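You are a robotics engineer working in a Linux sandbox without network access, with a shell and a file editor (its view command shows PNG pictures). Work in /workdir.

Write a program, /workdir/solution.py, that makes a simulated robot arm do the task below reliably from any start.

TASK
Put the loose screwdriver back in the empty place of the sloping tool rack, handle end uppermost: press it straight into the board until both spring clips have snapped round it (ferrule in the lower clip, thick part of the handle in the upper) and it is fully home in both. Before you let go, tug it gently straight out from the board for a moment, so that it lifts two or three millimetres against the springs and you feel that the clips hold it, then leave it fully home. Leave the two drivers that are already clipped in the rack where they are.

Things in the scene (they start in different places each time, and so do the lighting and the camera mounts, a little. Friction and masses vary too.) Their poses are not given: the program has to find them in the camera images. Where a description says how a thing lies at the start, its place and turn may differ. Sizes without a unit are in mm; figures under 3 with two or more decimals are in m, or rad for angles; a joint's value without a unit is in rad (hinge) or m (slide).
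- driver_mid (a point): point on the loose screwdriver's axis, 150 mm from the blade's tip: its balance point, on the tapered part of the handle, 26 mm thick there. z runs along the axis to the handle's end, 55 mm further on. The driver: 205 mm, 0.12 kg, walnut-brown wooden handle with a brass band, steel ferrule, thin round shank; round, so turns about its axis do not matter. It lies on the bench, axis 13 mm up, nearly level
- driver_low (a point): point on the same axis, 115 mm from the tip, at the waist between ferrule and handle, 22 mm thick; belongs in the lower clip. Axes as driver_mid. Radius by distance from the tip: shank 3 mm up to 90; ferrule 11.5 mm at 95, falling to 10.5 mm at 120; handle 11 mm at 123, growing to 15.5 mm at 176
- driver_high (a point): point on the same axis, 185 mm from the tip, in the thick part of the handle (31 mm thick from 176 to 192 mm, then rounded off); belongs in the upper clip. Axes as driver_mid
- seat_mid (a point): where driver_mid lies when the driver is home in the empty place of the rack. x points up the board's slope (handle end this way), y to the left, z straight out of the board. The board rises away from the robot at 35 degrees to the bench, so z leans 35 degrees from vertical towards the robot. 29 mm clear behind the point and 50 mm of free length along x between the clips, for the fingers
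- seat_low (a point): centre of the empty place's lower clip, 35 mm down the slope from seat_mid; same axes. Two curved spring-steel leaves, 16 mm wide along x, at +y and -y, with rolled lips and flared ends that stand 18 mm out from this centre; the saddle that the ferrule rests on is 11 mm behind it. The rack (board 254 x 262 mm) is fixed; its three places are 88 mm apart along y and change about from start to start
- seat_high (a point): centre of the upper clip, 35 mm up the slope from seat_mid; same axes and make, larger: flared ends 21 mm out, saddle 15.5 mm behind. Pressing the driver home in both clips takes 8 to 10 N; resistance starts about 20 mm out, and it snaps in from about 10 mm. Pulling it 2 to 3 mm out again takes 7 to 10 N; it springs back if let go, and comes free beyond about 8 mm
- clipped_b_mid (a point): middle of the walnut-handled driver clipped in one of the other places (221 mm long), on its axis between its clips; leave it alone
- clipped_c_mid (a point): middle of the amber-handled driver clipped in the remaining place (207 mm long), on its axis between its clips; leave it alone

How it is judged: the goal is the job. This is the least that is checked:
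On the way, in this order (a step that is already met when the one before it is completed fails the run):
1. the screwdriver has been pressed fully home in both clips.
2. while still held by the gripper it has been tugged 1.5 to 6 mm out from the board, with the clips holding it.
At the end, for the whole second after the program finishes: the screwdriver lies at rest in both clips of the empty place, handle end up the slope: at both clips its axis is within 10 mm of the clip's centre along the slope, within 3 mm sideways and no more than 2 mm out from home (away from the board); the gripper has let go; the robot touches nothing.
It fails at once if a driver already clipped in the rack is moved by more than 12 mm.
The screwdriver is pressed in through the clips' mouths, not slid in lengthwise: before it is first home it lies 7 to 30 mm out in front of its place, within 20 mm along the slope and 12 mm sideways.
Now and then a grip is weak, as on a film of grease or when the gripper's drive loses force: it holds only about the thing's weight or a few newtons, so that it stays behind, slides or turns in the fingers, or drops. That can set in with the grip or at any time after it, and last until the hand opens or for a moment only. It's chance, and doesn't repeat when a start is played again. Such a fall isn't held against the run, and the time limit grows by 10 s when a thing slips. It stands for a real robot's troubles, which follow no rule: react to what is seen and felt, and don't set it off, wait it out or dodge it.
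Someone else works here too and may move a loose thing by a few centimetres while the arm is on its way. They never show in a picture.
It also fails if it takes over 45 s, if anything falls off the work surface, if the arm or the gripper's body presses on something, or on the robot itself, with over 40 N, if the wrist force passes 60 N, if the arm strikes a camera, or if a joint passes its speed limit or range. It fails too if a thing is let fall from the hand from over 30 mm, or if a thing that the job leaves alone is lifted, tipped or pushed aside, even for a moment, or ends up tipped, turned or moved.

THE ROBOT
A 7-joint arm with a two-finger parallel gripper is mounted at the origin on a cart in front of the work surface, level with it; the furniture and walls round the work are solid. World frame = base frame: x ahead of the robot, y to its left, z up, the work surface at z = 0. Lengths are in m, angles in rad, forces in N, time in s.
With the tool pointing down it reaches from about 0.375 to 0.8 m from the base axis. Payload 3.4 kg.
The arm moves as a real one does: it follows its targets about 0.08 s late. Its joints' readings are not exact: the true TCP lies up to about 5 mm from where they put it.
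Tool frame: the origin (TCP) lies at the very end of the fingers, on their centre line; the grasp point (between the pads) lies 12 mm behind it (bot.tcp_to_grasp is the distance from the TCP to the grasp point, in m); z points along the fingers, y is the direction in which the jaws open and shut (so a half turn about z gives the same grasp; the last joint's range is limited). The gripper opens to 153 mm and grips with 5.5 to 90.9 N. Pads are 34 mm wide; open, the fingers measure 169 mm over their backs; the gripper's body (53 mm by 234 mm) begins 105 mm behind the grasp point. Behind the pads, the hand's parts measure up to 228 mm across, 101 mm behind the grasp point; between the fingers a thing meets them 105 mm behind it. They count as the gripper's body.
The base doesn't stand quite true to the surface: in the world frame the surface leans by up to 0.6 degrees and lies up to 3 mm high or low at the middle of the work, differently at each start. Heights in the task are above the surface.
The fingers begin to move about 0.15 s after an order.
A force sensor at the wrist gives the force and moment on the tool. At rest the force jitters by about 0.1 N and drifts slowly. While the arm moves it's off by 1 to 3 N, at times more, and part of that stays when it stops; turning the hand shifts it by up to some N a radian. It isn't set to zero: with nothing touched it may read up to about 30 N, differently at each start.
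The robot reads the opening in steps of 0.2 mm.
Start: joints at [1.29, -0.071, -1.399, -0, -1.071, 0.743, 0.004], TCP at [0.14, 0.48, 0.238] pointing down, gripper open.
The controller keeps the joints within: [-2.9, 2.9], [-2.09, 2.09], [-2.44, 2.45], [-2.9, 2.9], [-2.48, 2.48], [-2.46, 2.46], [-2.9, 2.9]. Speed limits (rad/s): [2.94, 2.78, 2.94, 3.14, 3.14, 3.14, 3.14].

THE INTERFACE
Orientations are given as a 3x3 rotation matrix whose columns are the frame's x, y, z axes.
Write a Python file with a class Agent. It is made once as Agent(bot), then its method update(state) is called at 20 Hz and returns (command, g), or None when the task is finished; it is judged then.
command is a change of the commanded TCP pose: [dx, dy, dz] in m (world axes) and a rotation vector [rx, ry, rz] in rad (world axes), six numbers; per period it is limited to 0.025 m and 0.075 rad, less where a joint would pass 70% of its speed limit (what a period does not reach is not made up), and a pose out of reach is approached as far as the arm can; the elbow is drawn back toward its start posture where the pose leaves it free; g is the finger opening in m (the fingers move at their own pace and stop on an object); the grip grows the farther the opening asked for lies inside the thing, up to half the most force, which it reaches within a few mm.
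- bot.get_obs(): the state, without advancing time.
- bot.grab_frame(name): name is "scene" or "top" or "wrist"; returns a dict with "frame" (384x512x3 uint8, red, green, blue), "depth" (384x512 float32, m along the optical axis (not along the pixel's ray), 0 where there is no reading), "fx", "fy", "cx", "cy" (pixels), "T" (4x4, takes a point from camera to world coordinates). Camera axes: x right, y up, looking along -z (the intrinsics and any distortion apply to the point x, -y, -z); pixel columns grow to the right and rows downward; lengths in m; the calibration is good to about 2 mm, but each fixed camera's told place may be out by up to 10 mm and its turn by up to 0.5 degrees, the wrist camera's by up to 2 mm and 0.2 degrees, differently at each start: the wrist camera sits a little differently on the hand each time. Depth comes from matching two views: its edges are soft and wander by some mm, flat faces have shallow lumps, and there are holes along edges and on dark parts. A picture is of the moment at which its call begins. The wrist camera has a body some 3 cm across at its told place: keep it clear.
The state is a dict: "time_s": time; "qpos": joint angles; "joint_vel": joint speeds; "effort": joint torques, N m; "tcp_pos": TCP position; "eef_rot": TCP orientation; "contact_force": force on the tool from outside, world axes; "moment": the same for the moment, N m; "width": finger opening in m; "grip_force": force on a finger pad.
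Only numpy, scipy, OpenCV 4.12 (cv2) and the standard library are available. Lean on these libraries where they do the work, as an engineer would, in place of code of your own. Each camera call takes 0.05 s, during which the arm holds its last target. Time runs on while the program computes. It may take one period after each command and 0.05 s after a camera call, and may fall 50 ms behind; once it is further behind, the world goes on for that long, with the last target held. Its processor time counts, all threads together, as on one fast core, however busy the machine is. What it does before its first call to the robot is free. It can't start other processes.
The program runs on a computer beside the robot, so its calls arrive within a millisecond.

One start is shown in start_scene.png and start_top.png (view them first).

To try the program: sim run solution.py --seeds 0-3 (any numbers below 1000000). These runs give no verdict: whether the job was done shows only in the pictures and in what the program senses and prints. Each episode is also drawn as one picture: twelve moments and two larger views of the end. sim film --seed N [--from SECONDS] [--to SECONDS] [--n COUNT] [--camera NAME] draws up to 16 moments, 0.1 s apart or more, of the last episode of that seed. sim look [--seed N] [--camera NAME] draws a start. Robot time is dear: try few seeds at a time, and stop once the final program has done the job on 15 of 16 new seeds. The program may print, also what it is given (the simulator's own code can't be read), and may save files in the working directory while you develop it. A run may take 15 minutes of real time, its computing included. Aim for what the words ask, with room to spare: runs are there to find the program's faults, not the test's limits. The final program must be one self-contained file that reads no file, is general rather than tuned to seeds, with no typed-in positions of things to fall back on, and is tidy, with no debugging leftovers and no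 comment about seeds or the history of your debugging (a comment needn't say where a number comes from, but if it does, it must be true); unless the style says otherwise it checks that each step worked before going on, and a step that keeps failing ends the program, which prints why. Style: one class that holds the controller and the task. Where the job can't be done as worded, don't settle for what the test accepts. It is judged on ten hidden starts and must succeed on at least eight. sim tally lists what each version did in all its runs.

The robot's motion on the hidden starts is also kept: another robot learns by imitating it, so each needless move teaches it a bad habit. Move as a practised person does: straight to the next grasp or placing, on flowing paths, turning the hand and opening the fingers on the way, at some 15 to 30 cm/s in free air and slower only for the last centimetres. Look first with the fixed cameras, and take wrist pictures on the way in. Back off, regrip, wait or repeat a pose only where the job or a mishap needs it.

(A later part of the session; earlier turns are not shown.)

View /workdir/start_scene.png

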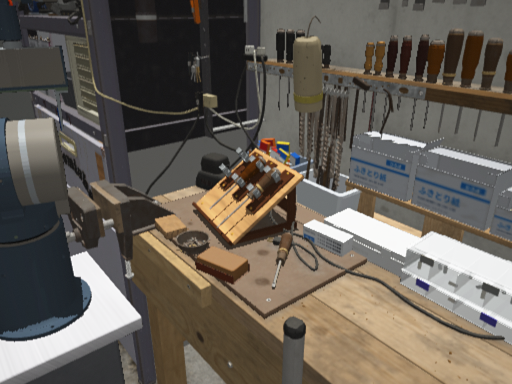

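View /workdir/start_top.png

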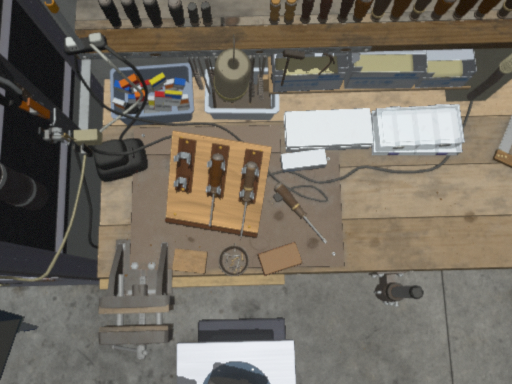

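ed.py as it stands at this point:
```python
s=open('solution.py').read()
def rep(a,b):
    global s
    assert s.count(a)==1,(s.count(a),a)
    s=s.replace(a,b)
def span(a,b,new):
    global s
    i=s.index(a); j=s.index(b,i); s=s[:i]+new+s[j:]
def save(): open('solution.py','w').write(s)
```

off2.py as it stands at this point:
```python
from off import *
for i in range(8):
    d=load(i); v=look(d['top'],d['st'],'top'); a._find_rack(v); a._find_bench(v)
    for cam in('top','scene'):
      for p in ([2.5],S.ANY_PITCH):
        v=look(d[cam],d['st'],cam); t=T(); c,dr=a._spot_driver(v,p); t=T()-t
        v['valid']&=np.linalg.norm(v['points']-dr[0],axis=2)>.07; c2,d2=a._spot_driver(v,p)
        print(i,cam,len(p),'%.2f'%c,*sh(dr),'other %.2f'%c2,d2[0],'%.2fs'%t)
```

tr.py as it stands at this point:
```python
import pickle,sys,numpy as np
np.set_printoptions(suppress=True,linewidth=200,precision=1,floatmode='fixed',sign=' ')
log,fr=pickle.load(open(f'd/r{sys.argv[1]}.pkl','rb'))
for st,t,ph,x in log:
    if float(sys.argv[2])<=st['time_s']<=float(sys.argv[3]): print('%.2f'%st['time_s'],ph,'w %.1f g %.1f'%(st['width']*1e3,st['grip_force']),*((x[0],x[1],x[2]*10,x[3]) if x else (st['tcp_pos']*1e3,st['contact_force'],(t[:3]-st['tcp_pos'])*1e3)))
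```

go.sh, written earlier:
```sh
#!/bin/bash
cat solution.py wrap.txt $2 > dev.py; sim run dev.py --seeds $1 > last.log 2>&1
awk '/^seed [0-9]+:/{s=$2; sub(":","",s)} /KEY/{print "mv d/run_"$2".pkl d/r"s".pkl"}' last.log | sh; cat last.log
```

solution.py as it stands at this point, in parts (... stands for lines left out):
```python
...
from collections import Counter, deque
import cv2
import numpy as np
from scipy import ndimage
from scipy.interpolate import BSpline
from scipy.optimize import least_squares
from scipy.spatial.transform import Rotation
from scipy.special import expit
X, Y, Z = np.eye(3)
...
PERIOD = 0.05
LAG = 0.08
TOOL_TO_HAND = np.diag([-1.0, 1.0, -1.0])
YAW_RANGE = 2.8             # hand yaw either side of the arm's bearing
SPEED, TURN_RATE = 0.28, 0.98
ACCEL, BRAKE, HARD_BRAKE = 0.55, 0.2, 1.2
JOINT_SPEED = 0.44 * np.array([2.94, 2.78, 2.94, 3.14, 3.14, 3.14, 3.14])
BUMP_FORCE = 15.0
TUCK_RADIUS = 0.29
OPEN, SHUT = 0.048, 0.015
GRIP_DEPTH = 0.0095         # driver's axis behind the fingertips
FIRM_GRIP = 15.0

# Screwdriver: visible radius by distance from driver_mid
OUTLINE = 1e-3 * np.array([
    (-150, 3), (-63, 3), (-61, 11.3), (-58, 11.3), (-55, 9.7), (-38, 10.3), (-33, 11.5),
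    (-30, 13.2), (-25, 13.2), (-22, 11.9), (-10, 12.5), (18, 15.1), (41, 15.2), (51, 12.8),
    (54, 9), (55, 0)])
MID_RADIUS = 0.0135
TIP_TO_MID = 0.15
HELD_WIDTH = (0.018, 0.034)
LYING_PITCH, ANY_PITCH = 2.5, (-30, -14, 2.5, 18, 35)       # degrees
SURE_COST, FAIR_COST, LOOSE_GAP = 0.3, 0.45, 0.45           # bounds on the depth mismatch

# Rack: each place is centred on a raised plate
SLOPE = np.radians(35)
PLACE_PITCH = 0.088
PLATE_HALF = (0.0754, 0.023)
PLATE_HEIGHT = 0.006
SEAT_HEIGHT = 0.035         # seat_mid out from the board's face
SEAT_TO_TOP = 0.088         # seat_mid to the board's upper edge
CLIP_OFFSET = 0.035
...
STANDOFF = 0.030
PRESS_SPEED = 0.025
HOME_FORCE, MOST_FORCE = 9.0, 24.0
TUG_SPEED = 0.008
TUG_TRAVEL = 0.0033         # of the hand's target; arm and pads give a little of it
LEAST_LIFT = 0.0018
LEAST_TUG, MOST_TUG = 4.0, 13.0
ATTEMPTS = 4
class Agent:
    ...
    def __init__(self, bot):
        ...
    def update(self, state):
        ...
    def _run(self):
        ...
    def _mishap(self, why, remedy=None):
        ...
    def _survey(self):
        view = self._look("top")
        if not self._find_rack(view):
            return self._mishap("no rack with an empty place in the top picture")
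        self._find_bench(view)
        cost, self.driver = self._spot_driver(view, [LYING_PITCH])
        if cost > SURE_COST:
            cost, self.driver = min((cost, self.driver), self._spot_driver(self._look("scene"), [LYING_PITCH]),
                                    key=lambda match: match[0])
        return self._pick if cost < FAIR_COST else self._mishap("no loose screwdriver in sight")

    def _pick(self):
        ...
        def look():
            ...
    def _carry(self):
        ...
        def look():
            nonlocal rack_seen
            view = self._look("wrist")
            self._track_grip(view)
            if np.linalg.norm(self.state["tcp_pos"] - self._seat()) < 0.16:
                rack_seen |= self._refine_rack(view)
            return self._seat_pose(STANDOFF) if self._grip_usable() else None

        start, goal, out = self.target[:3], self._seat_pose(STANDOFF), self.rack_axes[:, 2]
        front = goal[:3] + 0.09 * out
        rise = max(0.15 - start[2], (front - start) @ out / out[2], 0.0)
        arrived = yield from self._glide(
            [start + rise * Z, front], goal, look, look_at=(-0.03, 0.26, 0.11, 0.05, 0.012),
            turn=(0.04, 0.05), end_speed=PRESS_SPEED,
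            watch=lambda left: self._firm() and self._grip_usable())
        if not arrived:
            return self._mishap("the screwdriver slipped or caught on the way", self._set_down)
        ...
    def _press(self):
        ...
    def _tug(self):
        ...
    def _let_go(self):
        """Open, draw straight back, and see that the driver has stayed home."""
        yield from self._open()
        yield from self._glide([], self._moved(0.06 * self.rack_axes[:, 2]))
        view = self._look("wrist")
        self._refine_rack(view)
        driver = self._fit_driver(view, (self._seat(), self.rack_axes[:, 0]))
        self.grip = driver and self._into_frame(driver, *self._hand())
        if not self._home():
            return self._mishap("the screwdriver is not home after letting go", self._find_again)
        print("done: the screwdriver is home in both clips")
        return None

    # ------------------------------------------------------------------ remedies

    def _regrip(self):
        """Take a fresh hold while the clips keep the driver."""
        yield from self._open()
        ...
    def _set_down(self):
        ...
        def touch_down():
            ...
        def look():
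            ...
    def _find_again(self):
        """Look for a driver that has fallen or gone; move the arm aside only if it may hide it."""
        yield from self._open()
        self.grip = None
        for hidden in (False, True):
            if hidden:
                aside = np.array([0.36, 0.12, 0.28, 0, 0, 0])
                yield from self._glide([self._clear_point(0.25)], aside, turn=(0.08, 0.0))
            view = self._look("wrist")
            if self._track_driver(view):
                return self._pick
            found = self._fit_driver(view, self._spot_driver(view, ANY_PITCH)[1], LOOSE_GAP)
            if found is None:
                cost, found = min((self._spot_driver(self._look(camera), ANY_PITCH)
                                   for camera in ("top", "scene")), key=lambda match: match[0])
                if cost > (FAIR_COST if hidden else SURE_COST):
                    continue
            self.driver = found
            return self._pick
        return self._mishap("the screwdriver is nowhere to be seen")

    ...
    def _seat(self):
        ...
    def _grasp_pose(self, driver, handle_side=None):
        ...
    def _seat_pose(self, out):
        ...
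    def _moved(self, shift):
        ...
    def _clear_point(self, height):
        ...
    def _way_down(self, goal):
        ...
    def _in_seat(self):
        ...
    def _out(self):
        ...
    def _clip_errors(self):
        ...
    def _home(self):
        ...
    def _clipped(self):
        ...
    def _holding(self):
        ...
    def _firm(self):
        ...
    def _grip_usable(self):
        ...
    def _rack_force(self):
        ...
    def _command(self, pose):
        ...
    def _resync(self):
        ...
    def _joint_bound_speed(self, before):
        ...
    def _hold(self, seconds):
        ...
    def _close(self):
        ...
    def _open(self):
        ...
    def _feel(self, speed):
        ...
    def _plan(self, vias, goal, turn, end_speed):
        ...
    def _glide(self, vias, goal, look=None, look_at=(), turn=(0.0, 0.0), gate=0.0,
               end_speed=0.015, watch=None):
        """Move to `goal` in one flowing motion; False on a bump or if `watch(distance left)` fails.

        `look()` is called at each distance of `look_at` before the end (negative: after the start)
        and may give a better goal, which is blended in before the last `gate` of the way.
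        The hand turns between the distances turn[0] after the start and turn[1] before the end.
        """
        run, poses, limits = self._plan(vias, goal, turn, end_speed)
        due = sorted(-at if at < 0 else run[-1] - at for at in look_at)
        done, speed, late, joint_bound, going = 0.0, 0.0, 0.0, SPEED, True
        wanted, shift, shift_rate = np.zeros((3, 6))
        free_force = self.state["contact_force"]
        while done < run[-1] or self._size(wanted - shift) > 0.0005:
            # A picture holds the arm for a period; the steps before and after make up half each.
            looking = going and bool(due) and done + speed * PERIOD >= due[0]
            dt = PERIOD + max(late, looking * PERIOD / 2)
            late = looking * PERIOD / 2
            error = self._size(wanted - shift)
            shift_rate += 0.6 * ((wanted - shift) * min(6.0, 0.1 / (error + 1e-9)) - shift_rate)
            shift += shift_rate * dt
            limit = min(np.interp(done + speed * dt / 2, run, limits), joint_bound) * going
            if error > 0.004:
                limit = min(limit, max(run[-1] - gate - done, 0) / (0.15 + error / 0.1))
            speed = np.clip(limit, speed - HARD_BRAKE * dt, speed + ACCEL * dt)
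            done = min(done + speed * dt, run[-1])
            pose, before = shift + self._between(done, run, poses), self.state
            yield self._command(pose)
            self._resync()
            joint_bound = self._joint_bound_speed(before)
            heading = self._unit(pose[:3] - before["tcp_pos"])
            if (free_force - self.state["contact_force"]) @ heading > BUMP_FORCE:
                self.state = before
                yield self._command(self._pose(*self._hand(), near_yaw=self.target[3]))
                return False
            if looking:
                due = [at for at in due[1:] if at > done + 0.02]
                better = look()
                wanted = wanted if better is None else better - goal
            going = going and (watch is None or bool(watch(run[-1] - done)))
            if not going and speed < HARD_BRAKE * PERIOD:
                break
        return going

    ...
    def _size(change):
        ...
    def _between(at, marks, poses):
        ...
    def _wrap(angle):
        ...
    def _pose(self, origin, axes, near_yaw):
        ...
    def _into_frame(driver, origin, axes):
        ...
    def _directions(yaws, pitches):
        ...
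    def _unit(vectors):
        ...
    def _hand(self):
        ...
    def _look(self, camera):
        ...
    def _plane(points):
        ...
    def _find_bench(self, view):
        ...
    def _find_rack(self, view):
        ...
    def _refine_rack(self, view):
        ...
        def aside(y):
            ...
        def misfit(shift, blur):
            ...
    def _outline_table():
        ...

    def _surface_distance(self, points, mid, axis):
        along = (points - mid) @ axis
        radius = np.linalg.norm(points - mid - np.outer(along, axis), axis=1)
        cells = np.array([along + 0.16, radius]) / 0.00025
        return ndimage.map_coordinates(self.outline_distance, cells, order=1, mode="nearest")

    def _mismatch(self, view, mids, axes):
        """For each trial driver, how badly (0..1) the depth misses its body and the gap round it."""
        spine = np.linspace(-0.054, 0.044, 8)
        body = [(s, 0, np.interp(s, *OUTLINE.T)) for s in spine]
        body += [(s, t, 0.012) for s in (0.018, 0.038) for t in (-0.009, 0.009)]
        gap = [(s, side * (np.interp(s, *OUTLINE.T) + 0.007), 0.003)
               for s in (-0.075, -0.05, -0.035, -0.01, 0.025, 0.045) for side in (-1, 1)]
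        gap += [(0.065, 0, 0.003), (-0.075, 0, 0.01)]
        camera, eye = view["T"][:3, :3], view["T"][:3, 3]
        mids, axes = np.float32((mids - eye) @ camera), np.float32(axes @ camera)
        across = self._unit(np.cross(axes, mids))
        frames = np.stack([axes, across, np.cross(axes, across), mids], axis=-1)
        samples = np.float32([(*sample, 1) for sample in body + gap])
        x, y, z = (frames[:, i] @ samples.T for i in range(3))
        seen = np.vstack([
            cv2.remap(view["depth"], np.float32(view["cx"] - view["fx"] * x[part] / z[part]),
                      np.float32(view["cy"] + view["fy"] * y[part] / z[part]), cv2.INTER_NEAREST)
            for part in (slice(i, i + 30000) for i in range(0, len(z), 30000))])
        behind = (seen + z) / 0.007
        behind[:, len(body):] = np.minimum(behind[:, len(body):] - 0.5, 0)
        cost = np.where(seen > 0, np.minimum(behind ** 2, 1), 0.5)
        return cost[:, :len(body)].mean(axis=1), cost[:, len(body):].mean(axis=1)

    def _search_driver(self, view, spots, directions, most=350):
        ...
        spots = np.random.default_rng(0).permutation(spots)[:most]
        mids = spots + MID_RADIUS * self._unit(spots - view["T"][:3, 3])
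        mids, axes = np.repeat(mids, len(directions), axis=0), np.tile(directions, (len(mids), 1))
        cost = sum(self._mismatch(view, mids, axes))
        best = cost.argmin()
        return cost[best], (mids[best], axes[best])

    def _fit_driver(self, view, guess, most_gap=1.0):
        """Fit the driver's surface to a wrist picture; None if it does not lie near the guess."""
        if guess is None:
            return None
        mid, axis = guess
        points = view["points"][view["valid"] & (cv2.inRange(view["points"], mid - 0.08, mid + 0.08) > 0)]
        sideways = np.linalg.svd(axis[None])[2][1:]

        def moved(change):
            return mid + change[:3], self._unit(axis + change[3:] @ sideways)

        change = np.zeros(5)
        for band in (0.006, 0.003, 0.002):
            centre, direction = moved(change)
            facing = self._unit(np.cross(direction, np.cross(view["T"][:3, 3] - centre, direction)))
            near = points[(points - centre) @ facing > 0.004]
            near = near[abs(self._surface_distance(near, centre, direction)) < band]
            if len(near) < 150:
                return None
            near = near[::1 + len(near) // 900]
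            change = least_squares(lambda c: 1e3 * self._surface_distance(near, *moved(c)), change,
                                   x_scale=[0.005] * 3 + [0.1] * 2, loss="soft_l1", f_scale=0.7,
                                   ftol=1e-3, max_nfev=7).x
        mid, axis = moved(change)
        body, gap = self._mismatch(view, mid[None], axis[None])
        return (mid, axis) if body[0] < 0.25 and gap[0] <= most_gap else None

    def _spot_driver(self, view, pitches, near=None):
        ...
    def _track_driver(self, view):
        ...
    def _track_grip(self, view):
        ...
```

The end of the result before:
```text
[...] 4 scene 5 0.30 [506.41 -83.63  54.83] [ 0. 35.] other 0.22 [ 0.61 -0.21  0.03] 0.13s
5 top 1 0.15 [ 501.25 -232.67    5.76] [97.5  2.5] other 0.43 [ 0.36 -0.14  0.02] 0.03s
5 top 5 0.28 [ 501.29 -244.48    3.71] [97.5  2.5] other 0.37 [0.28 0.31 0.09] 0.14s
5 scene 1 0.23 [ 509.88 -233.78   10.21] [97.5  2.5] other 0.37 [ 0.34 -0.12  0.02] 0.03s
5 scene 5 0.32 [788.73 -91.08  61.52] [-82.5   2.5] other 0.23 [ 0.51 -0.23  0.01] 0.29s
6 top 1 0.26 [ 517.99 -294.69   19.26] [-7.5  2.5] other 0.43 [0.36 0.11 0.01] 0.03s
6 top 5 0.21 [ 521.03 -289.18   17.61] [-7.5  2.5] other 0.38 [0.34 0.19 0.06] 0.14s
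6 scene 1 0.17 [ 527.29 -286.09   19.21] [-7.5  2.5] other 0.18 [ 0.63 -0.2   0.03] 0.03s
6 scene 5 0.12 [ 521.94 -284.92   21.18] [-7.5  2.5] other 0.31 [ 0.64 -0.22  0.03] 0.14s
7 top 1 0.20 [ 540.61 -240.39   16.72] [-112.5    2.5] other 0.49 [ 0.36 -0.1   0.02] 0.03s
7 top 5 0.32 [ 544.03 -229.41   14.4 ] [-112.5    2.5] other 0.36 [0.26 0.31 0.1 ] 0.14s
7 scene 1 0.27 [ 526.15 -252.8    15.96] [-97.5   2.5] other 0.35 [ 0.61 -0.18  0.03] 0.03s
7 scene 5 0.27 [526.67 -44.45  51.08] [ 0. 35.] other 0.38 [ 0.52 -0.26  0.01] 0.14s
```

```bash
cd /workdir; cat > e2.py <<'E'
from ed import *
span("    def _mismatch(self","    def _fit_driver",'''    def _sample(self, view, image, mids, axes, marks):
        """Image values at, and depths of, marks (along, across, towards the camera) on trial drivers."""
        camera, eye = view["T"][:3, :3], view["T"][:3, 3]
        mids, axes = np.float32((mids - eye) @ camera), np.float32(axes @ camera)
        across = self._unit(np.cross(axes, mids))
        frames = np.stack([axes, across, np.cross(axes, across), mids], axis=-1)
        x, y, z = (frames[:, i] @ np.float32([(*mark, 1) for mark in marks]).T for i in range(3))
        cols, rows = np.float32(view["cx"] - view["fx"] * x / z), np.float32(view["cy"] + view["fy"] * y / z)
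        parts = (slice(i, i + 30000) for i in range(0, len(z), 30000))      # remap's size limit
        return np.vstack([cv2.remap(image, cols[part], rows[part], cv2.INTER_NEAREST) for part in parts]), -z

    def _mismatch(self, view, mids, axes):
        """For each trial driver, how badly (0..1) the depth misses its body and the gap round it."""
        body = [(s, 0, np.interp(s, *OUTLINE.T)) for s in np.linspace(-0.054, 0.044, 8)]
        body += [(s, t, 0.012) for s in (0.018, 0.038) for t in (-0.009, 0.009)]
        gap = [(s, side * (np.interp(s, *OUTLINE.T) + 0.007), 0.003)
               for s in (-0.075, -0.05, -0.035, -0.01, 0.025, 0.045) for side in (-1, 1)]
        gap += [(0.065, 0, 0.003), (-0.075, 0, 0.01)]
        seen, depth = self._sample(view, view["depth"], mids, axes, body + gap)
        behind = (seen - depth) / 0.007
        behind[:, len(body):] = np.minimum(behind[:, len(body):] - 0.5, 0)
        cost = np.where(seen > 0, np.minimum(behind ** 2, 1), 0.5)
        return cost[:, :len(body)].mean(axis=1), cost[:, len(body):].mean(axis=1)

    def _dullness(self, view, mids, axes):
        """For each trial driver, how far (0..1) the bright shank and the brass band are missing."""
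        def ridge(triples):
            contrast = triples[..., 1] / (1.0 + np.maximum(triples[..., 0], triples[..., 2])) - 1
            return np.clip(contrast / 0.25, 0, 1).mean(axis=1)

        shank = [(s, t, 0.002) for s in np.linspace(-0.14, -0.075, 7) for t in (-0.008, 0, 0.008)]
        band = [(s, t, 0.012) for t in (-0.007, 0, 0.007) for s in (-0.039, -0.028, -0.017)]
        colour = self._sample(view, view["frame"], mids, axes, shank + band)[0].reshape(len(mids), -1, 3, 3)
        red, green, blue = np.moveaxis(np.float32(colour), -1, 0)
        yellow = np.maximum(red + green - 1.5 * blue, 30)
        return 1 - (ridge(blue[:, :7]) + ridge(yellow[:, 7:])) / 2

    def _search_driver(self, view, spots, directions, most=350):
        """Try driver_mid behind each spot with each direction, then search round the best trials.

        Returns (cost, driver).
        """
        if len(spots) == 0:
            return np.inf, None
        random = np.random.default_rng(0)
        spots = random.permutation(spots)[:most]
        mids = spots + MID_RADIUS * self._unit(spots - view["T"][:3, 3])
        mids, axes = np.repeat(mids, len(directions), axis=0), np.tile(directions, (len(mids), 1))
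        best = np.argsort(sum(self._mismatch(view, mids, axes)))[:most // 8]
        mids, axes = np.r_[mids[best], mids[best] - 0.007 * axes[best]], np.r_[axes[best], -axes[best]]
        for spread in (1.0, 0.7, 0.4):
            mids, axes = np.repeat(mids, 40, axis=0), np.repeat(axes, 40, axis=0)
            jitter = spread * random.standard_normal((len(mids), 7))
            mids = mids + 0.002 * jitter[:, :3] + 0.005 * jitter[:, 6:] * axes
            axes = self._unit(axes + 0.07 * jitter[:, 3:6])
            cost = sum(self._mismatch(view, mids, axes)) + 0.6 * self._dullness(view, mids, axes)
            best = np.argsort(cost)[:most // 12]
            mids, axes = mids[best], axes[best]
        return cost.min(), (mids[0], axes[0])

''')
save()
E
python3 e2.py; export OMP_NUM_THREADS=1 OPENBLAS_NUM_THREADS=1; python3 off2.py
```

```text
0 top 1 0.16 [ 530.81 -106.21   15.54] [55.33  0.3 ] other 0.80 [ 0.62 -0.15  0.03] 0.08s
0 top 5 0.15 [ 531.   -105.97   14.54] [55.71  1.92] other 0.62 [0.79 0.01 0.06] 0.38s
0 scene 1 0.54 [ 508.53 -126.79   18.19] [58.02  3.93] other 0.60 [ 0.35 -0.13  0.03] 0.06s
0 scene 5 0.53 [571.96 -20.44  75.85] [162.64 -40.17] other 0.56 [ 0.79 -0.09  0.07] 0.21s
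1 top 1 0.12 [ 489.41 -225.65   10.05] [-98.13   1.82] other 0.86 [ 0.55 -0.14  0.  ] 0.06s
1 top 5 0.11 [ 488.96 -226.02    9.43] [-98.43   0.98] other 0.64 [ 0.78 -0.08  0.05] 0.21s
1 scene 1 0.09 [ 499.75 -240.12   10.2 ] [-98.93   0.83] other 0.58 [ 0.35 -0.14  0.02] 0.06s
1 scene 5 0.11 [ 500.19 -240.03   11.43] [-97.89   0.01] other 0.57 [ 0.35 -0.14  0.02] 0.22s
2 top 1 0.08 [ 501.72 -153.32   18.38] [35.72  4.02] other 0.86 [ 0.6  -0.17  0.03] 0.06s
2 top 5 0.09 [ 501.95 -152.62   18.8 ] [35.98  4.06] other 0.51 [ 0.79 -0.1   0.07] 0.33s
2 scene 1 0.56 [ 593.42 -193.27   25.38] [-91.32  -5.93] other 0.65 [ 0.34 -0.13  0.02] 0.05s
2 scene 5 0.49 [586.67 -60.69 107.61] [-5.51 31.89] other 0.56 [ 0.49 -0.05  0.04] 0.19s
3 top 1 0.11 [ 521.24 -295.62   14.07] [-11.8    4.59] other 0.71 [ 0.36 -0.18  0.02] 0.05s
3 top 5 0.10 [ 520.7  -295.65   15.09] [-11.83   2.68] other 0.57 [ 0.78 -0.09  0.06] 0.19s
3 scene 1 0.58 [ 349.49 -134.64   11.75] [-81.73  -4.35] other 0.57 [ 0.6  -0.21  0.02] 0.05s
3 scene 5 0.57 [ 606.33 -220.42   22.51] [-95.68  -4.79] other 0.51 [ 0.54 -0.06  0.04] 0.20s
4 top 1 0.11 [ 529.97 -198.32    7.07] [119.6    2.67] other 0.90 [ 0.36 -0.12  0.02] 0.05s
4 top 5 0.13 [ 529.68 -200.62    7.12] [120.1    0.69] other 0.63 [0.78 0.01 0.05] 0.19s
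4 scene 1 0.25 [ 533.94 -200.03   21.35] [119.61   2.84] other 0.53 [ 0.33 -0.13  0.03] 0.05s
4 scene 5 0.29 [ 533.31 -201.51   21.16] [117.29   1.47] other 0.50 [ 0.5  -0.08  0.05] 0.19s
5 top 1 0.17 [ 503.18 -236.53    9.01] [99.86 -2.02] other 0.83 [ 0.35 -0.13  0.01] 0.05s
5 top 5 0.17 [ 503.07 -233.72    8.13] [100.49   2.23] other 0.66 [0.59 0.38 0.16] 0.19s
5 scene 1 0.22 [ 509.28 -235.41    9.11] [101.64   3.36] other 0.40 [ 0.34 -0.13  0.02] 0.05s
5 scene 5 0.28 [ 508.71 -231.2     9.85] [102.6    3.06] other 0.43 [ 0.34 -0.13  0.02] 0.19s
6 top 1 0.10 [ 524.89 -296.38   18.5 ] [-8.57  5.85] other 0.87 [0.38 0.1  0.01] 0.05s
6 top 5 0.14 [ 525.9  -295.83   18.78] [-7.78  4.84] other 0.67 [ 0.79 -0.11  0.06] 0.18s
6 scene 1 0.03 [ 519.43 -284.55   21.54] [-7.93  1.26] other 0.57 [ 0.35 -0.13  0.03] 0.05s
6 scene 5 0.05 [ 525.36 -284.25   20.45] [-8.92  1.12] other 0.48 [ 0.79 -0.08  0.07] 0.18s
7 top 1 0.24 [ 535.02 -240.74   15.98] [-102.11    1.22] other 0.77 [ 0.56 -0.16  0.01] 0.05s
7 top 5 0.27 [ 538.25 -240.92   16.24] [-100.16    0.7 ] other 0.60 [ 0.79 -0.09  0.06] 0.18s
7 scene 1 0.22 [ 525.82 -244.55   12.1 ] [-101.57   -1.02] other 0.45 [ 0.61 -0.18  0.03] 0.05s
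7 scene 5 0.24 [ 525.51 -245.12   12.34] [-101.38   -0.76] other 0.44 [ 0.51 -0.04  0.04] 0.22s
```

```bash
cd /workdir; cat > e3.py <<'E'
from ed import *
span("        if cost > SURE_COST:","        return self._pick if cost","")
rep("0.3, 0.45, 0.45           # bounds on the depth mismatch","0.36, 0.65, 0.45          # bounds on the mismatch with a picture")
span("        for hidden in (False, True):",'        return self._mishap("the screwdriver is nowhere','''        view = self._look("wrist")
        if self._track_driver(view):
            return self._pick
        self.driver = self._fit_driver(view, self._spot_driver(view, ANY_PITCH)[1], LOOSE_GAP)
        if self.driver:
            return self._pick
        for camera in ("top", "scene"):
            cost, self.driver = self._spot_driver(self._look(camera), ANY_PITCH)
            if cost < SURE_COST:
                return self._pick
        yield from self._glide([self._clear_point(ASIDE[2])], ASIDE, turn=(0.08, 0.0))
        cost, self.driver = self._spot_driver(self._look("top"), ANY_PITCH)
        if cost < FAIR_COST:
            return self._pick
''')
rep("TUCK_RADIUS = 0.29\n","TUCK_RADIUS = 0.29\nASIDE = np.array([0.27, 0.18, 0.25, 0.6, 0, 0])     # pose that leaves the top camera a clear view\n")
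rep("""                self.state = before
                yield self._command(self._pose(*self._hand(), near_yaw=self.target[3]))
""","""                yield self._command(np.r_[before["tcp_pos"], self.target[3:]])
""")
save()
E
python3 e3.py; ./go.sh 0-3; python3 tr.py 2 9 30
```

```text
seed 0: ran (12.88 s, 0.08 s of it while the program computed)
  peaks (forces smoothed over 0.04 s; joint_speed as a share of its limit): {'wrist_N': 11.42, 'joint_speed': 0.62}
  printed:
      KEY 773964
      0.00 _pick/_glide w=152.8
         2.83 drv True [ 530.8 -106.2   15.5] [55.3  0.3] -> [526.6 -98.7  18.3] [58.5  3.2]
         3.13 drv True [526.6 -98.7  18.3] [58.5  3.2] -> [527.  -99.7  18.4] [58.4  3.1]
         3.48 drv True [527.  -99.7  18.4] [58.4  3.1] -> [ 527.  -100.1   18.4] [58.4  3.2]
      4.13 _pick/_close/_hold w=48.1
      4.38 _pick/_close w=34.3
      4.48 _carry/_glide w=28.1
         4.83 grip [-0.2 -1.1  9.1] [-0.9  0.2]  
         5.38 grip [-0.3 -1.1  9.1] [-0.7  0.2]  
         6.23 grip [-0.5 -1.1  9.1] [-0.7  0.2]  
         6.23 rack True [625.9  94.6 150.1] [-11.1 -35.1   0.8]
         6.73 grip [-0.4 -1.1  9.1] [-0.8  0.2]  
         6.73 rack True [625.1  95.  148.8] [-11.1 -34.9   0.8]
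         7.08 grip [-0.5 -1.1  9.1] [-0.8  0.2] [ 0.9 -1.9 46.   0.9 -1.8 46. ] 
         7.08 rack True [625.2  94.6 148.8] [-11.4 -35.    0.9]
      7.33 _press w=28.1
         8.18 grip [-0.4 -1.1  9.6] [-0.9 -2.1] [-0.1 -0.8 12.9 -0.1 -0.6  9.9] [ 0.1 -0.3  4.5]
         8.98 grip [-0.4 -1.   9.3] [-1.  -0.4] [-0.6 -0.8  0.9 -0.6 -0.7 -0.1] [-3.5 -0.3  9.4]
      8.98 _tug w=28.1
      9.58 _tug/_hold w=28.1
         9.93 grip [-0.6 -1.1  8.5] [-0.6  3.6] [ 0.5 -0.8  0.9  0.4 -0.4  5. ] [ 0.6  0.4 -8. ]
      9.93 _tug w=28.1
    tugged 2.6 mm out; the clips held with 8.0 N
      10.43 _let_go/_open w=28.1
      10.68 _let_go/_glide w=41.4
         11.53 rack True [625.1  94.7 148.7] [-11.3 -34.9   0.9]
    done: the screwdriver is home in both clips
      11.53  w=48.1
      END [-1.  -0.   0.6 -1.  -0.4  0.2]
seed 1: ran (14.08 s, 0.08 s of it while the program computed)
  peaks (forces smoothed over 0.04 s; joint_speed as a share of its limit): {'wrist_N': 14.42, 'joint_speed': 0.31}
  printed:
      KEY 753970
      0.00 _pick/_glide w=152.8
         3.68 drv True [ 489.4 -225.7   10.1] [-98.1   1.8] -> [ 501.5 -234.7   14.7] [-97.4   2.8]
         3.98 drv True [ 501.5 -234.7   14.7] [-97.4   2.8] -> [ 501.  -235.6   14.9] [-97.4   2.7]
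         4.33 drv True [ 501.  -235.6   14.9] [-97.4   2.7] -> [ 500.7 -236.7   14.9] [-97.5   2.6]
      4.98 _pick/_close/_hold w=48.1
      5.23 _pick/_close w=34.3
      5.33 _carry/_glide w=27.9
         5.68 grip [0.4 0.5 9.2] [0.6 0.3]  
         7.03 grip [0.6 0.7 9.3] [0.7 0.2]  
         7.78 grip [0.6 0.6 9.3] [0.4 0.2]  
         7.78 rack True [572.3 178.9 144.8] [ 10.4 -34.7   0.4]
         8.08 grip [0.6 0.5 9.3] [0.8 0.1]  
         8.08 rack True [572.1 178.1 144.4] [ 10.4 -34.7   0.3]
         8.43 grip [0.5 0.6 9.3] [0.7 0.1] [ 1.1 -1.  49.1  1.1 -1.  49.2] 
         8.43 rack True [572.4 177.9 144.5] [ 10.2 -34.7   0.4]
      8.68 _press w=27.9
         9.53 grip [0.3 0.6 9.8] [ 0.4 -2.7] [ 0.8  0.3 13.1  0.7 -0.1  9.8] [ 0.8 -0.6  6.9]
         10.23 grip [0.5 0.5 9.5] [ 0.6 -0.6] [-0.4 -0.1  1.  -0.4 -0.2  0.1] [-1.9 -1.6 10.9]
      10.23 _tug w=27.9
      10.78 _tug/_hold w=27.9
         11.13 grip [0.7 0.4 8.9] [1.  2.4] [ 1.  -0.4  1.9  1.   0.   4.8] [ 2.5 -0.5 -7.5]
      11.13 _tug w=27.9
    tugged 2.8 mm out; the clips held with 7.5 N
      11.63 _let_go/_open w=27.9
      11.88 _let_go/_glide w=41.2
         12.73 rack True [572.4 178.  144.5] [ 10.1 -34.6   0.4]
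    done: the screwdriver is home in both clips
      12.73  w=48.1
      END [-0.2  0.3  0.9 -0.2  0.3  0.3]
seed 2: ran (13.01 s, 0.06 s of it while the program computed)
  peaks (forces smoothed over 0.04 s; joint_speed as a share of its limit): {'wrist_N': 17.23, 'joint_speed': 0.64}; upsets: ['driver was moved 19 mm at 3.1 s']
  printed:
      KEY 17777
      0.00 _pick/_glide w=152.8
         2.86 drv True [ 501.7 -153.3   18.4] [35.7  4. ] -> [ 499.1 -154.3   13.3] [36.6  3.3]
         3.16 drv False [ 499.1 -154.3   13.3] [36.6  3.3] -> [ 499.1 -154.3   13.3] [36.6  3.3]
         3.51 drv True [ 499.1 -154.3   13.3] [36.6  3.3] -> [ 515.1 -164.2   13.3] [36.6  3.3]
      4.46 _pick/_close/_hold w=48.1
      4.71 _pick/_close w=34.3
      4.81 _carry/_glide w=28.1
         5.16 grip [-1.  -1.   8.2] [-1.1  0.1]  
         5.81 grip [-0.9 -0.9  8.3] [-1.2  0.1]  
         6.46 grip [-1.  -0.9  8.2] [-1.1  0.2]  
         6.46 rack True [578.2  47.2 144.9] [ -9.7 -35.3   0.7]
         6.81 grip [-1.  -0.9  8.3] [-1.1 -0. ]  
         6.81 rack True [577.5  47.6 144.1] [ -9.8 -35.2   0.9]
         7.16 grip [-1.  -0.9  8.3] [-1. -0.] [ 1.3 -2.1 49.   1.3 -2.  49. ] 
         7.16 rack True [577.4  47.2 144.1] [ -9.8 -35.2   0.8]
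      7.46 _press w=28.1
         8.31 grip [-1.1 -0.9  8.9] [-1.4 -3.2] [ 0.9  0.1 14.   0.8 -0.3 10.3] [-0.5 -0.8  5.5]
         8.41 grip [-1.  -0.9  8.9] [-1.6 -2.9] [ 0.4 -0.  11.6  0.3 -0.6  8.1] [ 1.4 -0.7  4.9]
         9.11 grip [-1.  -0.8  8.5] [-0.9 -0.7] [-0.5 -0.4  0.8 -0.5 -0.2 -0. ] [-2.9 -0.1 14.1]
      9.11 _tug w=28.1
      9.71 _tug/_hold w=28.1
         10.06 grip [-0.9 -1.   7.8] [-0.6  2.5] [ 0.5 -0.6  1.8  0.4 -0.   5. ] [ 1.7  0.3 -8.4]
      10.06 _tug w=28.1
    tugged 3.0 mm out; the clips held with 8.4 N
      10.56 _let_go/_open w=28.1
      10.81 _let_go/_glide w=41.4
         11.66 rack True [577.4  47.4 144.1] [ -9.8 -35.1   0.8]
    done: the screwdriver is home in both clips
      11.66  w=48.1
      END [-0.6  0.   0.6 -0.6 -0.4  0.3]
seed 3: ran (12.92 s, 0.07 s of it while the program computed)
  peaks (forces smoothed over 0.04 s; joint_speed as a share of its limit): {'wrist_N': 16.04, 'joint_speed': 0.36}; upsets: ['driver was moved 25 mm at 2.5 s']
  printed:
      KEY 896241
      0.00 _pick/_glide w=152.8
         3.27 drv True [ 521.2 -295.6   14.1] [-11.8   4.6] -> [ 512.3 -267.8   13.2] [-12.8   3.5]
         3.62 drv True [ 512.3 -267.8   13.2] [-12.8   3.5] -> [ 512.2 -268.3   13.1] [-13.    3.5]
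         3.98 drv True [ 512.2 -268.3   13.1] [-13.    3.5] -> [ 511.7 -268.4   13. ] [-13.2   3.6]
      4.62 _pick/_close/_hold w=48.1
      4.88 _pick/_close w=34.3
      4.97 _carry/_glide w=28.1
         5.33 grip [ 0.4 -0.7  8.6] [0. 0.]  
         5.88 grip [ 0.4 -0.7  8.6] [0.2 0. ]  
         6.42 grip [ 0.3 -0.7  8.7] [0.1 0. ]  
         6.42 rack True [608.9 -37.1 146.4] [  2.1 -35.9   0.2]
         6.78 grip [ 0.2 -0.8  8.6] [0.1 0.1]  
         6.78 rack True [608.4 -36.9 145.7] [  1.7 -35.8   0.5]
         7.12 grip [ 0.3 -0.7  8.6] [0.1 0.1] [ 1.2 -0.2 46.9  1.2 -0.2 47. ] 
         7.12 rack True [608.4 -37.3 145.5] [  1.7 -35.8   0.5]
      7.38 _press w=28.1
         8.22 grip [ 0.3 -0.8  9.6] [-0.2 -4.3] [ 1.3  0.3 14.8  1.1 -0.1  9.6] [ 1.2 -1.1  6.8]
         8.32 grip [ 0.3 -0.7  9.4] [-0.2 -3.2] [ 0.6  0.4 11.8  0.5  0.1  7.8] [ 0.9 -2.6  2.8]
         9.03 grip [ 0.2 -0.6  8.9] [ 0.  -0.6] [-0.1  0.4  0.7 -0.1  0.3 -0.1] [-3.7 -2.7 13.4]
      9.03 _tug w=28.1
      9.62 _tug/_hold w=28.1
         9.97 grip [ 0.4 -0.8  8.1] [0.4 3.1] [ 1.4 -0.1  1.2  1.3  0.3  5. ] [ 1.  -1.5 -7.1]
      9.97 _tug w=28.1
    tugged 2.7 mm out; the clips held with 7.1 N
      10.47 _let_go/_open w=28.1
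      10.72 _let_go/_glide w=41.4
         11.57 rack True [608.7 -37.3 145.8] [  1.9 -35.8   0.4]
    done: the screwdriver is home in both clips
      11.57  w=48.1
      END [-0.2  0.1  0.6 -0.2 -0.2  0.2]
seed 0 drawn, picture: /workdir/pics/film_20_0.png
seed 1 drawn, picture: /workdir/pics/film_20_1.png
seed 2 drawn, picture: /workdir/pics/film_20_2.png
seed 3 drawn, picture: /workdir/pics/film_20_3.png
4 run
9.01 _press w 28.1 g 45.3 [-0.6 -0.4  0.9] [-1.0  0.2  5.1] [-0.3 11.1  1.0] [ 0.1  0.4 -0.9]
9.06 _press w 28.1 g 45.4 [-0.5 -0.4  0.8] [-1.7 -0.1  8.9] [-0.9 12.9  0.9] [ 0.0  0.4 -1.1]
9.11 _tug w 28.1 g 45.4 [-0.5 -0.3  0.4] [-2.9 -0.1 14.1] [-1.3 14.7  0.9] [ 0.0  0.4 -0.6]
9.21 _tug w 28.1 g 45.5 [-0.5 -0.3  0.3] [-4.5 -0.4 17.2] [-1.6 18.6  0.8] [-0.0  0.4 -0.2]
9.26 _tug w 28.1 g 45.5 [-0.4 -0.3  0.3] [-4.3 -0.0 15.9] [-1.2 18.3  0.9] [-0.1  0.4  0.2]
9.31 _tug w 28.1 g 45.5 [-0.4 -0.3  0.4] [-3.7  0.1  8.8] [-0.5 17.5  0.6] [-0.1  0.4  0.5]
9.36 _tug w 28.1 g 45.4 [-0.2 -0.3  0.6] [-2.0  0.1 -0.1] [-0.3 14.5  0.7] [-0.3  0.4  0.8]
9.41 _tug w 28.1 g 45.4 [-0.1 -0.4  0.8] [-1.6  0.8 -2.6] [  1.0  12.9   0.6] [-0.4  0.5  1.0]
9.46 _tug w 28.1 g 45.4 [-0.0 -0.4  1.1] [-0.8  1.0 -3.8] [  1.8  11.9   0.5] [-0.5  0.5  1.1]
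9.51 _tug w 28.1 g 45.4 [ 0.1 -0.4  1.5] [-0.8  0.1 -4.7] [  1.1  10.7   0.5] [-0.6  0.5  1.1]
9.56 _tug w 28.1 g 45.3 [ 0.2 -0.4  1.9] [-0.2  0.5 -8.8] [ 1.9  9.5  0.7] [-0.7  0.5  1.0]
9.61 _tug w 28.1 g 45.3 [ 0.3 -0.3  2.4] [ 0.1  0.5 -9.1] [ 1.1  8.2  0.6] [-0.8  0.4  1.0]
9.66 _tug w 28.1 g 45.3 [ 0.3 -0.3  2.9] [ 0.7  0.5 -8.4] [ 1.3  7.7  0.5] [-0.8  0.4  0.8]
9.71 _tug/_hold w 28.1 g 45.3 [ 0.3 -0.2  3.3] [  0.6   0.1 -10.8] [ 0.9  7.5  0.5] [-0.9  0.3  0.4]
9.76 _tug/_hold w 28.1 g 45.3 [ 0.4 -0.2  3.7] [  0.7  -0.0 -10.2] [ 1.2  6.3  0.3] [-0.9  0.3 -0.0]
9.81 _tug/_hold w 28.1 g 45.3 [ 0.4 -0.2  4.0] [ 0.2 -0.2 -8.9] [-1.6  7.3  0.7] [-0.9  0.3 -0.3]
9.86 _tug/_hold w 28.1 g 45.3 [ 0.4 -0.2  4.1] [ 0.2  0.1 -5.8] [-0.8  7.5  0.8] [-0.9  0.3 -0.4]
9.91 _tug/_hold w 28.1 g 45.3 [ 0.4 -0.2  4.1] [ 0.7 -0.1 -6.7] [-0.5  6.7  0.6] [-0.9  0.3 -0.4]
9.96 _tug/_hold w 28.1 g 45.3 [ 0.4 -0.2  4.1] [ 1.0  0.0 -8.3] [ 0.3  5.3  0.5] [-0.9  0.3 -0.4]
10.01 _tug/_hold w 28.1 g 45.3 [ 0.4 -0.1  4.1] [ 1.5  0.4 -8.5] [ 0.4  4.5  0.5] [-0.9  0.2 -0.4]
10.06 _tug w 28.1 g 45.3 [ 0.5 -0.3  3.4] [ 1.7  0.3 -8.4] [ 0.4  4.3  0.5] [-0.9  0.2 -0.8]
10.16 _tug w 28.1 g 45.3 [ 0.5 -0.3  3.4] [ 1.5  0.4 -8.6] [ 0.4  4.2  0.5] [-0.9  0.2 -1.2]
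10.21 _tug w 28.1 g 45.3 [ 0.5 -0.3  3.4] [ 1.6  0.2 -7.8] [ 0.2  3.8  0.5] [-0.9  0.2 -1.6]
10.26 _tug w 28.1 g 45.3 [ 0.5 -0.3  3.3] [ 1.7 -0.1 -4.5] [ 0.0  3.6  0.5] [-0.9  0.2 -1.9]
10.31 _tug w 28.1 g 45.3 [ 0.4 -0.3  3.0] [ 1.8 -0.5 -7.2] [-2.1  5.0  0.6] [-0.8  0.2 -2.0]
10.36 _tug w 28.1 g 45.3 [ 0.3 -0.2  2.7] [ 2.1 -0.9 -3.2] [-2.3  3.9  1.0] [-0.7  0.1 -2.1]
10.41 _tug w 28.1 g 45.3 [ 0.2 -0.2  2.2] [ 1.6 -0.7 -4.4] [-2.4  4.8  0.7] [-0.6  0.1 -2.0]
10.46 _tug w 28.1 g 45.3 [-0.1 -0.3  1.7] [ 1.3 -0.6 -3.8] [-1.4  5.7  0.9] [-0.3  0.3 -1.9]
10.51 _tug w 28.1 g 45.3 [-0.3 -0.4  1.1] [ 0.9 -0.5 -2.4] [-1.4  6.3  0.8] [-0.1  0.3 -1.4]
10.56 _let_go/_open w 28.1 g 45.3 [-0.2 -0.4  0.7] [ 0.9 -0.4 -1.2] [-1.5  6.6  0.8] [-0.2  0.3 -1.0]
10.61 _let_go/_open w 28.1 g 45.3 [-0.2 -0.4  0.4] [ 0.7 -0.4 -0.7] [-0.9  7.1  0.9] [-0.2  0.3 -0.7]
10.66 _let_go/_open w 28.1 g 45.3 [-0.2 -0.5  0.2] [ 0.4  0.4 -0.6] [-0.1  8.1  0.7] [-0.2  0.4 -0.5]
10.71 _let_go/_open w 28.1 g 45.3 [-0.1 -0.5  0.2] [ 0.1  0.5 -0.9] [ 0.5  9.2  0.7] [-0.3  0.4 -0.5]
10.76 _let_go/_open w 32.9 g 0.0 [-0.1 -0.5  0.2] [ 0.5  0.0  0.7] [-0.9  7.5  0.8] [-0.3  0.4 -0.5]
10.81 _let_go/_glide w 41.4 g 0.0 [ 0.1 -0.4  0.3] [ 0.5  0.1  0.9] [-0.8  7.7  0.7] [-0.5  0.3  0.8]
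10.86 _let_go/_glide w 45.7 g 0.0 [ 0.2 -0.4  0.3] [ 0.4 -0.2  0.9] [-0.9  7.8  0.8] [-0.6  0.3  3.5]
10.91 _let_go/_glide w 47.1 g 0.0 [ 0.4 -0.4  0.7] [ 0.9 -0.5  0.2] [-0.8  7.4  0.8] [-0.8  0.4  7.3]
10.96 _let_go/_glide w 47.7 g 0.0 [ 0.2 -0.9  2.1] [ 1.3 -0.4 -0.1] [-0.7  7.4  0.8] [-0.6  0.8 11.3]
11.01 _let_go/_glide w 47.9 g 0.0 [-0.6 -1.5  5.2] [ 0.9 -0.6 -0.0] [-1.0  7.9  0.8] [  0.2   1.5  14.9]
11.06 _let_go/_glide w 47.9 g 0.0 [-1.0 -1.8  9.8] [ 0.5 -0.4  0.4] [-1.2  7.8  0.8] [  0.7   1.8  16.3]
11.11 _let_go/_glide w 48.1 g 0.0 [-1.0 -1.7 16.1] [-0.9 -0.1  1.9] [-1.1  8.2  0.8] [  0.6   1.6  15.6]
11.16 _let_go/_glide w 48.1 g 0.0 [-0.2 -1.1 23.2] [ 0.4  0.3  1.2] [-1.1  7.9  0.7] [-0.3  1.1 13.6]
11.21 _let_go/_glide w 48.1 g 0.0 [ 1.1 -0.3 30.2] [ 1.6 -0.5  1.7] [-0.8  7.6  0.8] [-1.6  0.2 11.2]
11.26 _let_go/_glide w 48.1 g 0.0 [  2.2   0.5  36.5] [ 0.9  0.2  1.1] [-0.8  7.4  0.8] [-2.6 -0.6  9.0]
11.31 _let_go/_glide w 48.1 g 0.0 [  2.6   0.9  41.7] [ 0.6 -0.5  1.9] [-0.8  7.4  0.8] [-3.0 -1.0  7.3]
11.36 _let_go/_glide w 48.1 g 0.0 [  2.4   1.1  46.0] [-0.1 -0.8  0.9] [-0.8  7.7  0.9] [-2.8 -1.2  6.1]
11.41 _let_go/_glide w 48.1 g 0.0 [  1.9   0.9  49.4] [ 1.2 -0.3  1.5] [-0.8  7.7  0.8] [-2.3 -1.0  5.2]
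11.46 _let_go/_glide w 48.1 g 0.0 [  1.3   0.6  52.2] [ 0.6  0.1  1.2] [-0.9  7.8  0.8] [-1.8 -0.7  4.5]
11.51 _let_go/_glide w 48.1 g 0.0 [  0.8   0.3  54.6] [ 0.4 -0.0  1.0] [-1.0  7.8  0.8] [-1.2 -0.4  3.7]
11.56 _let_go/_glide w 48.1 g 0.0 [  0.5   0.1  56.6] [ 0.5 -0.1  0.9] [-1.0  7.8  0.8] [-0.9 -0.2  2.8]
11.61 _let_go/_glide w 48.1 g 0.0 [ 0.3 -0.0 58.2] [-0.0  0.3  0.9] [-0.9  7.8  0.8] [-0.7 -0.0  1.5]
11.66  w 48.1 g 0.0 [-0.6 -0.2  0.4] [ 0.3  0.1  1.1] [-0.9  7.7  0.8] [-0.7  0.0  0.3]
```

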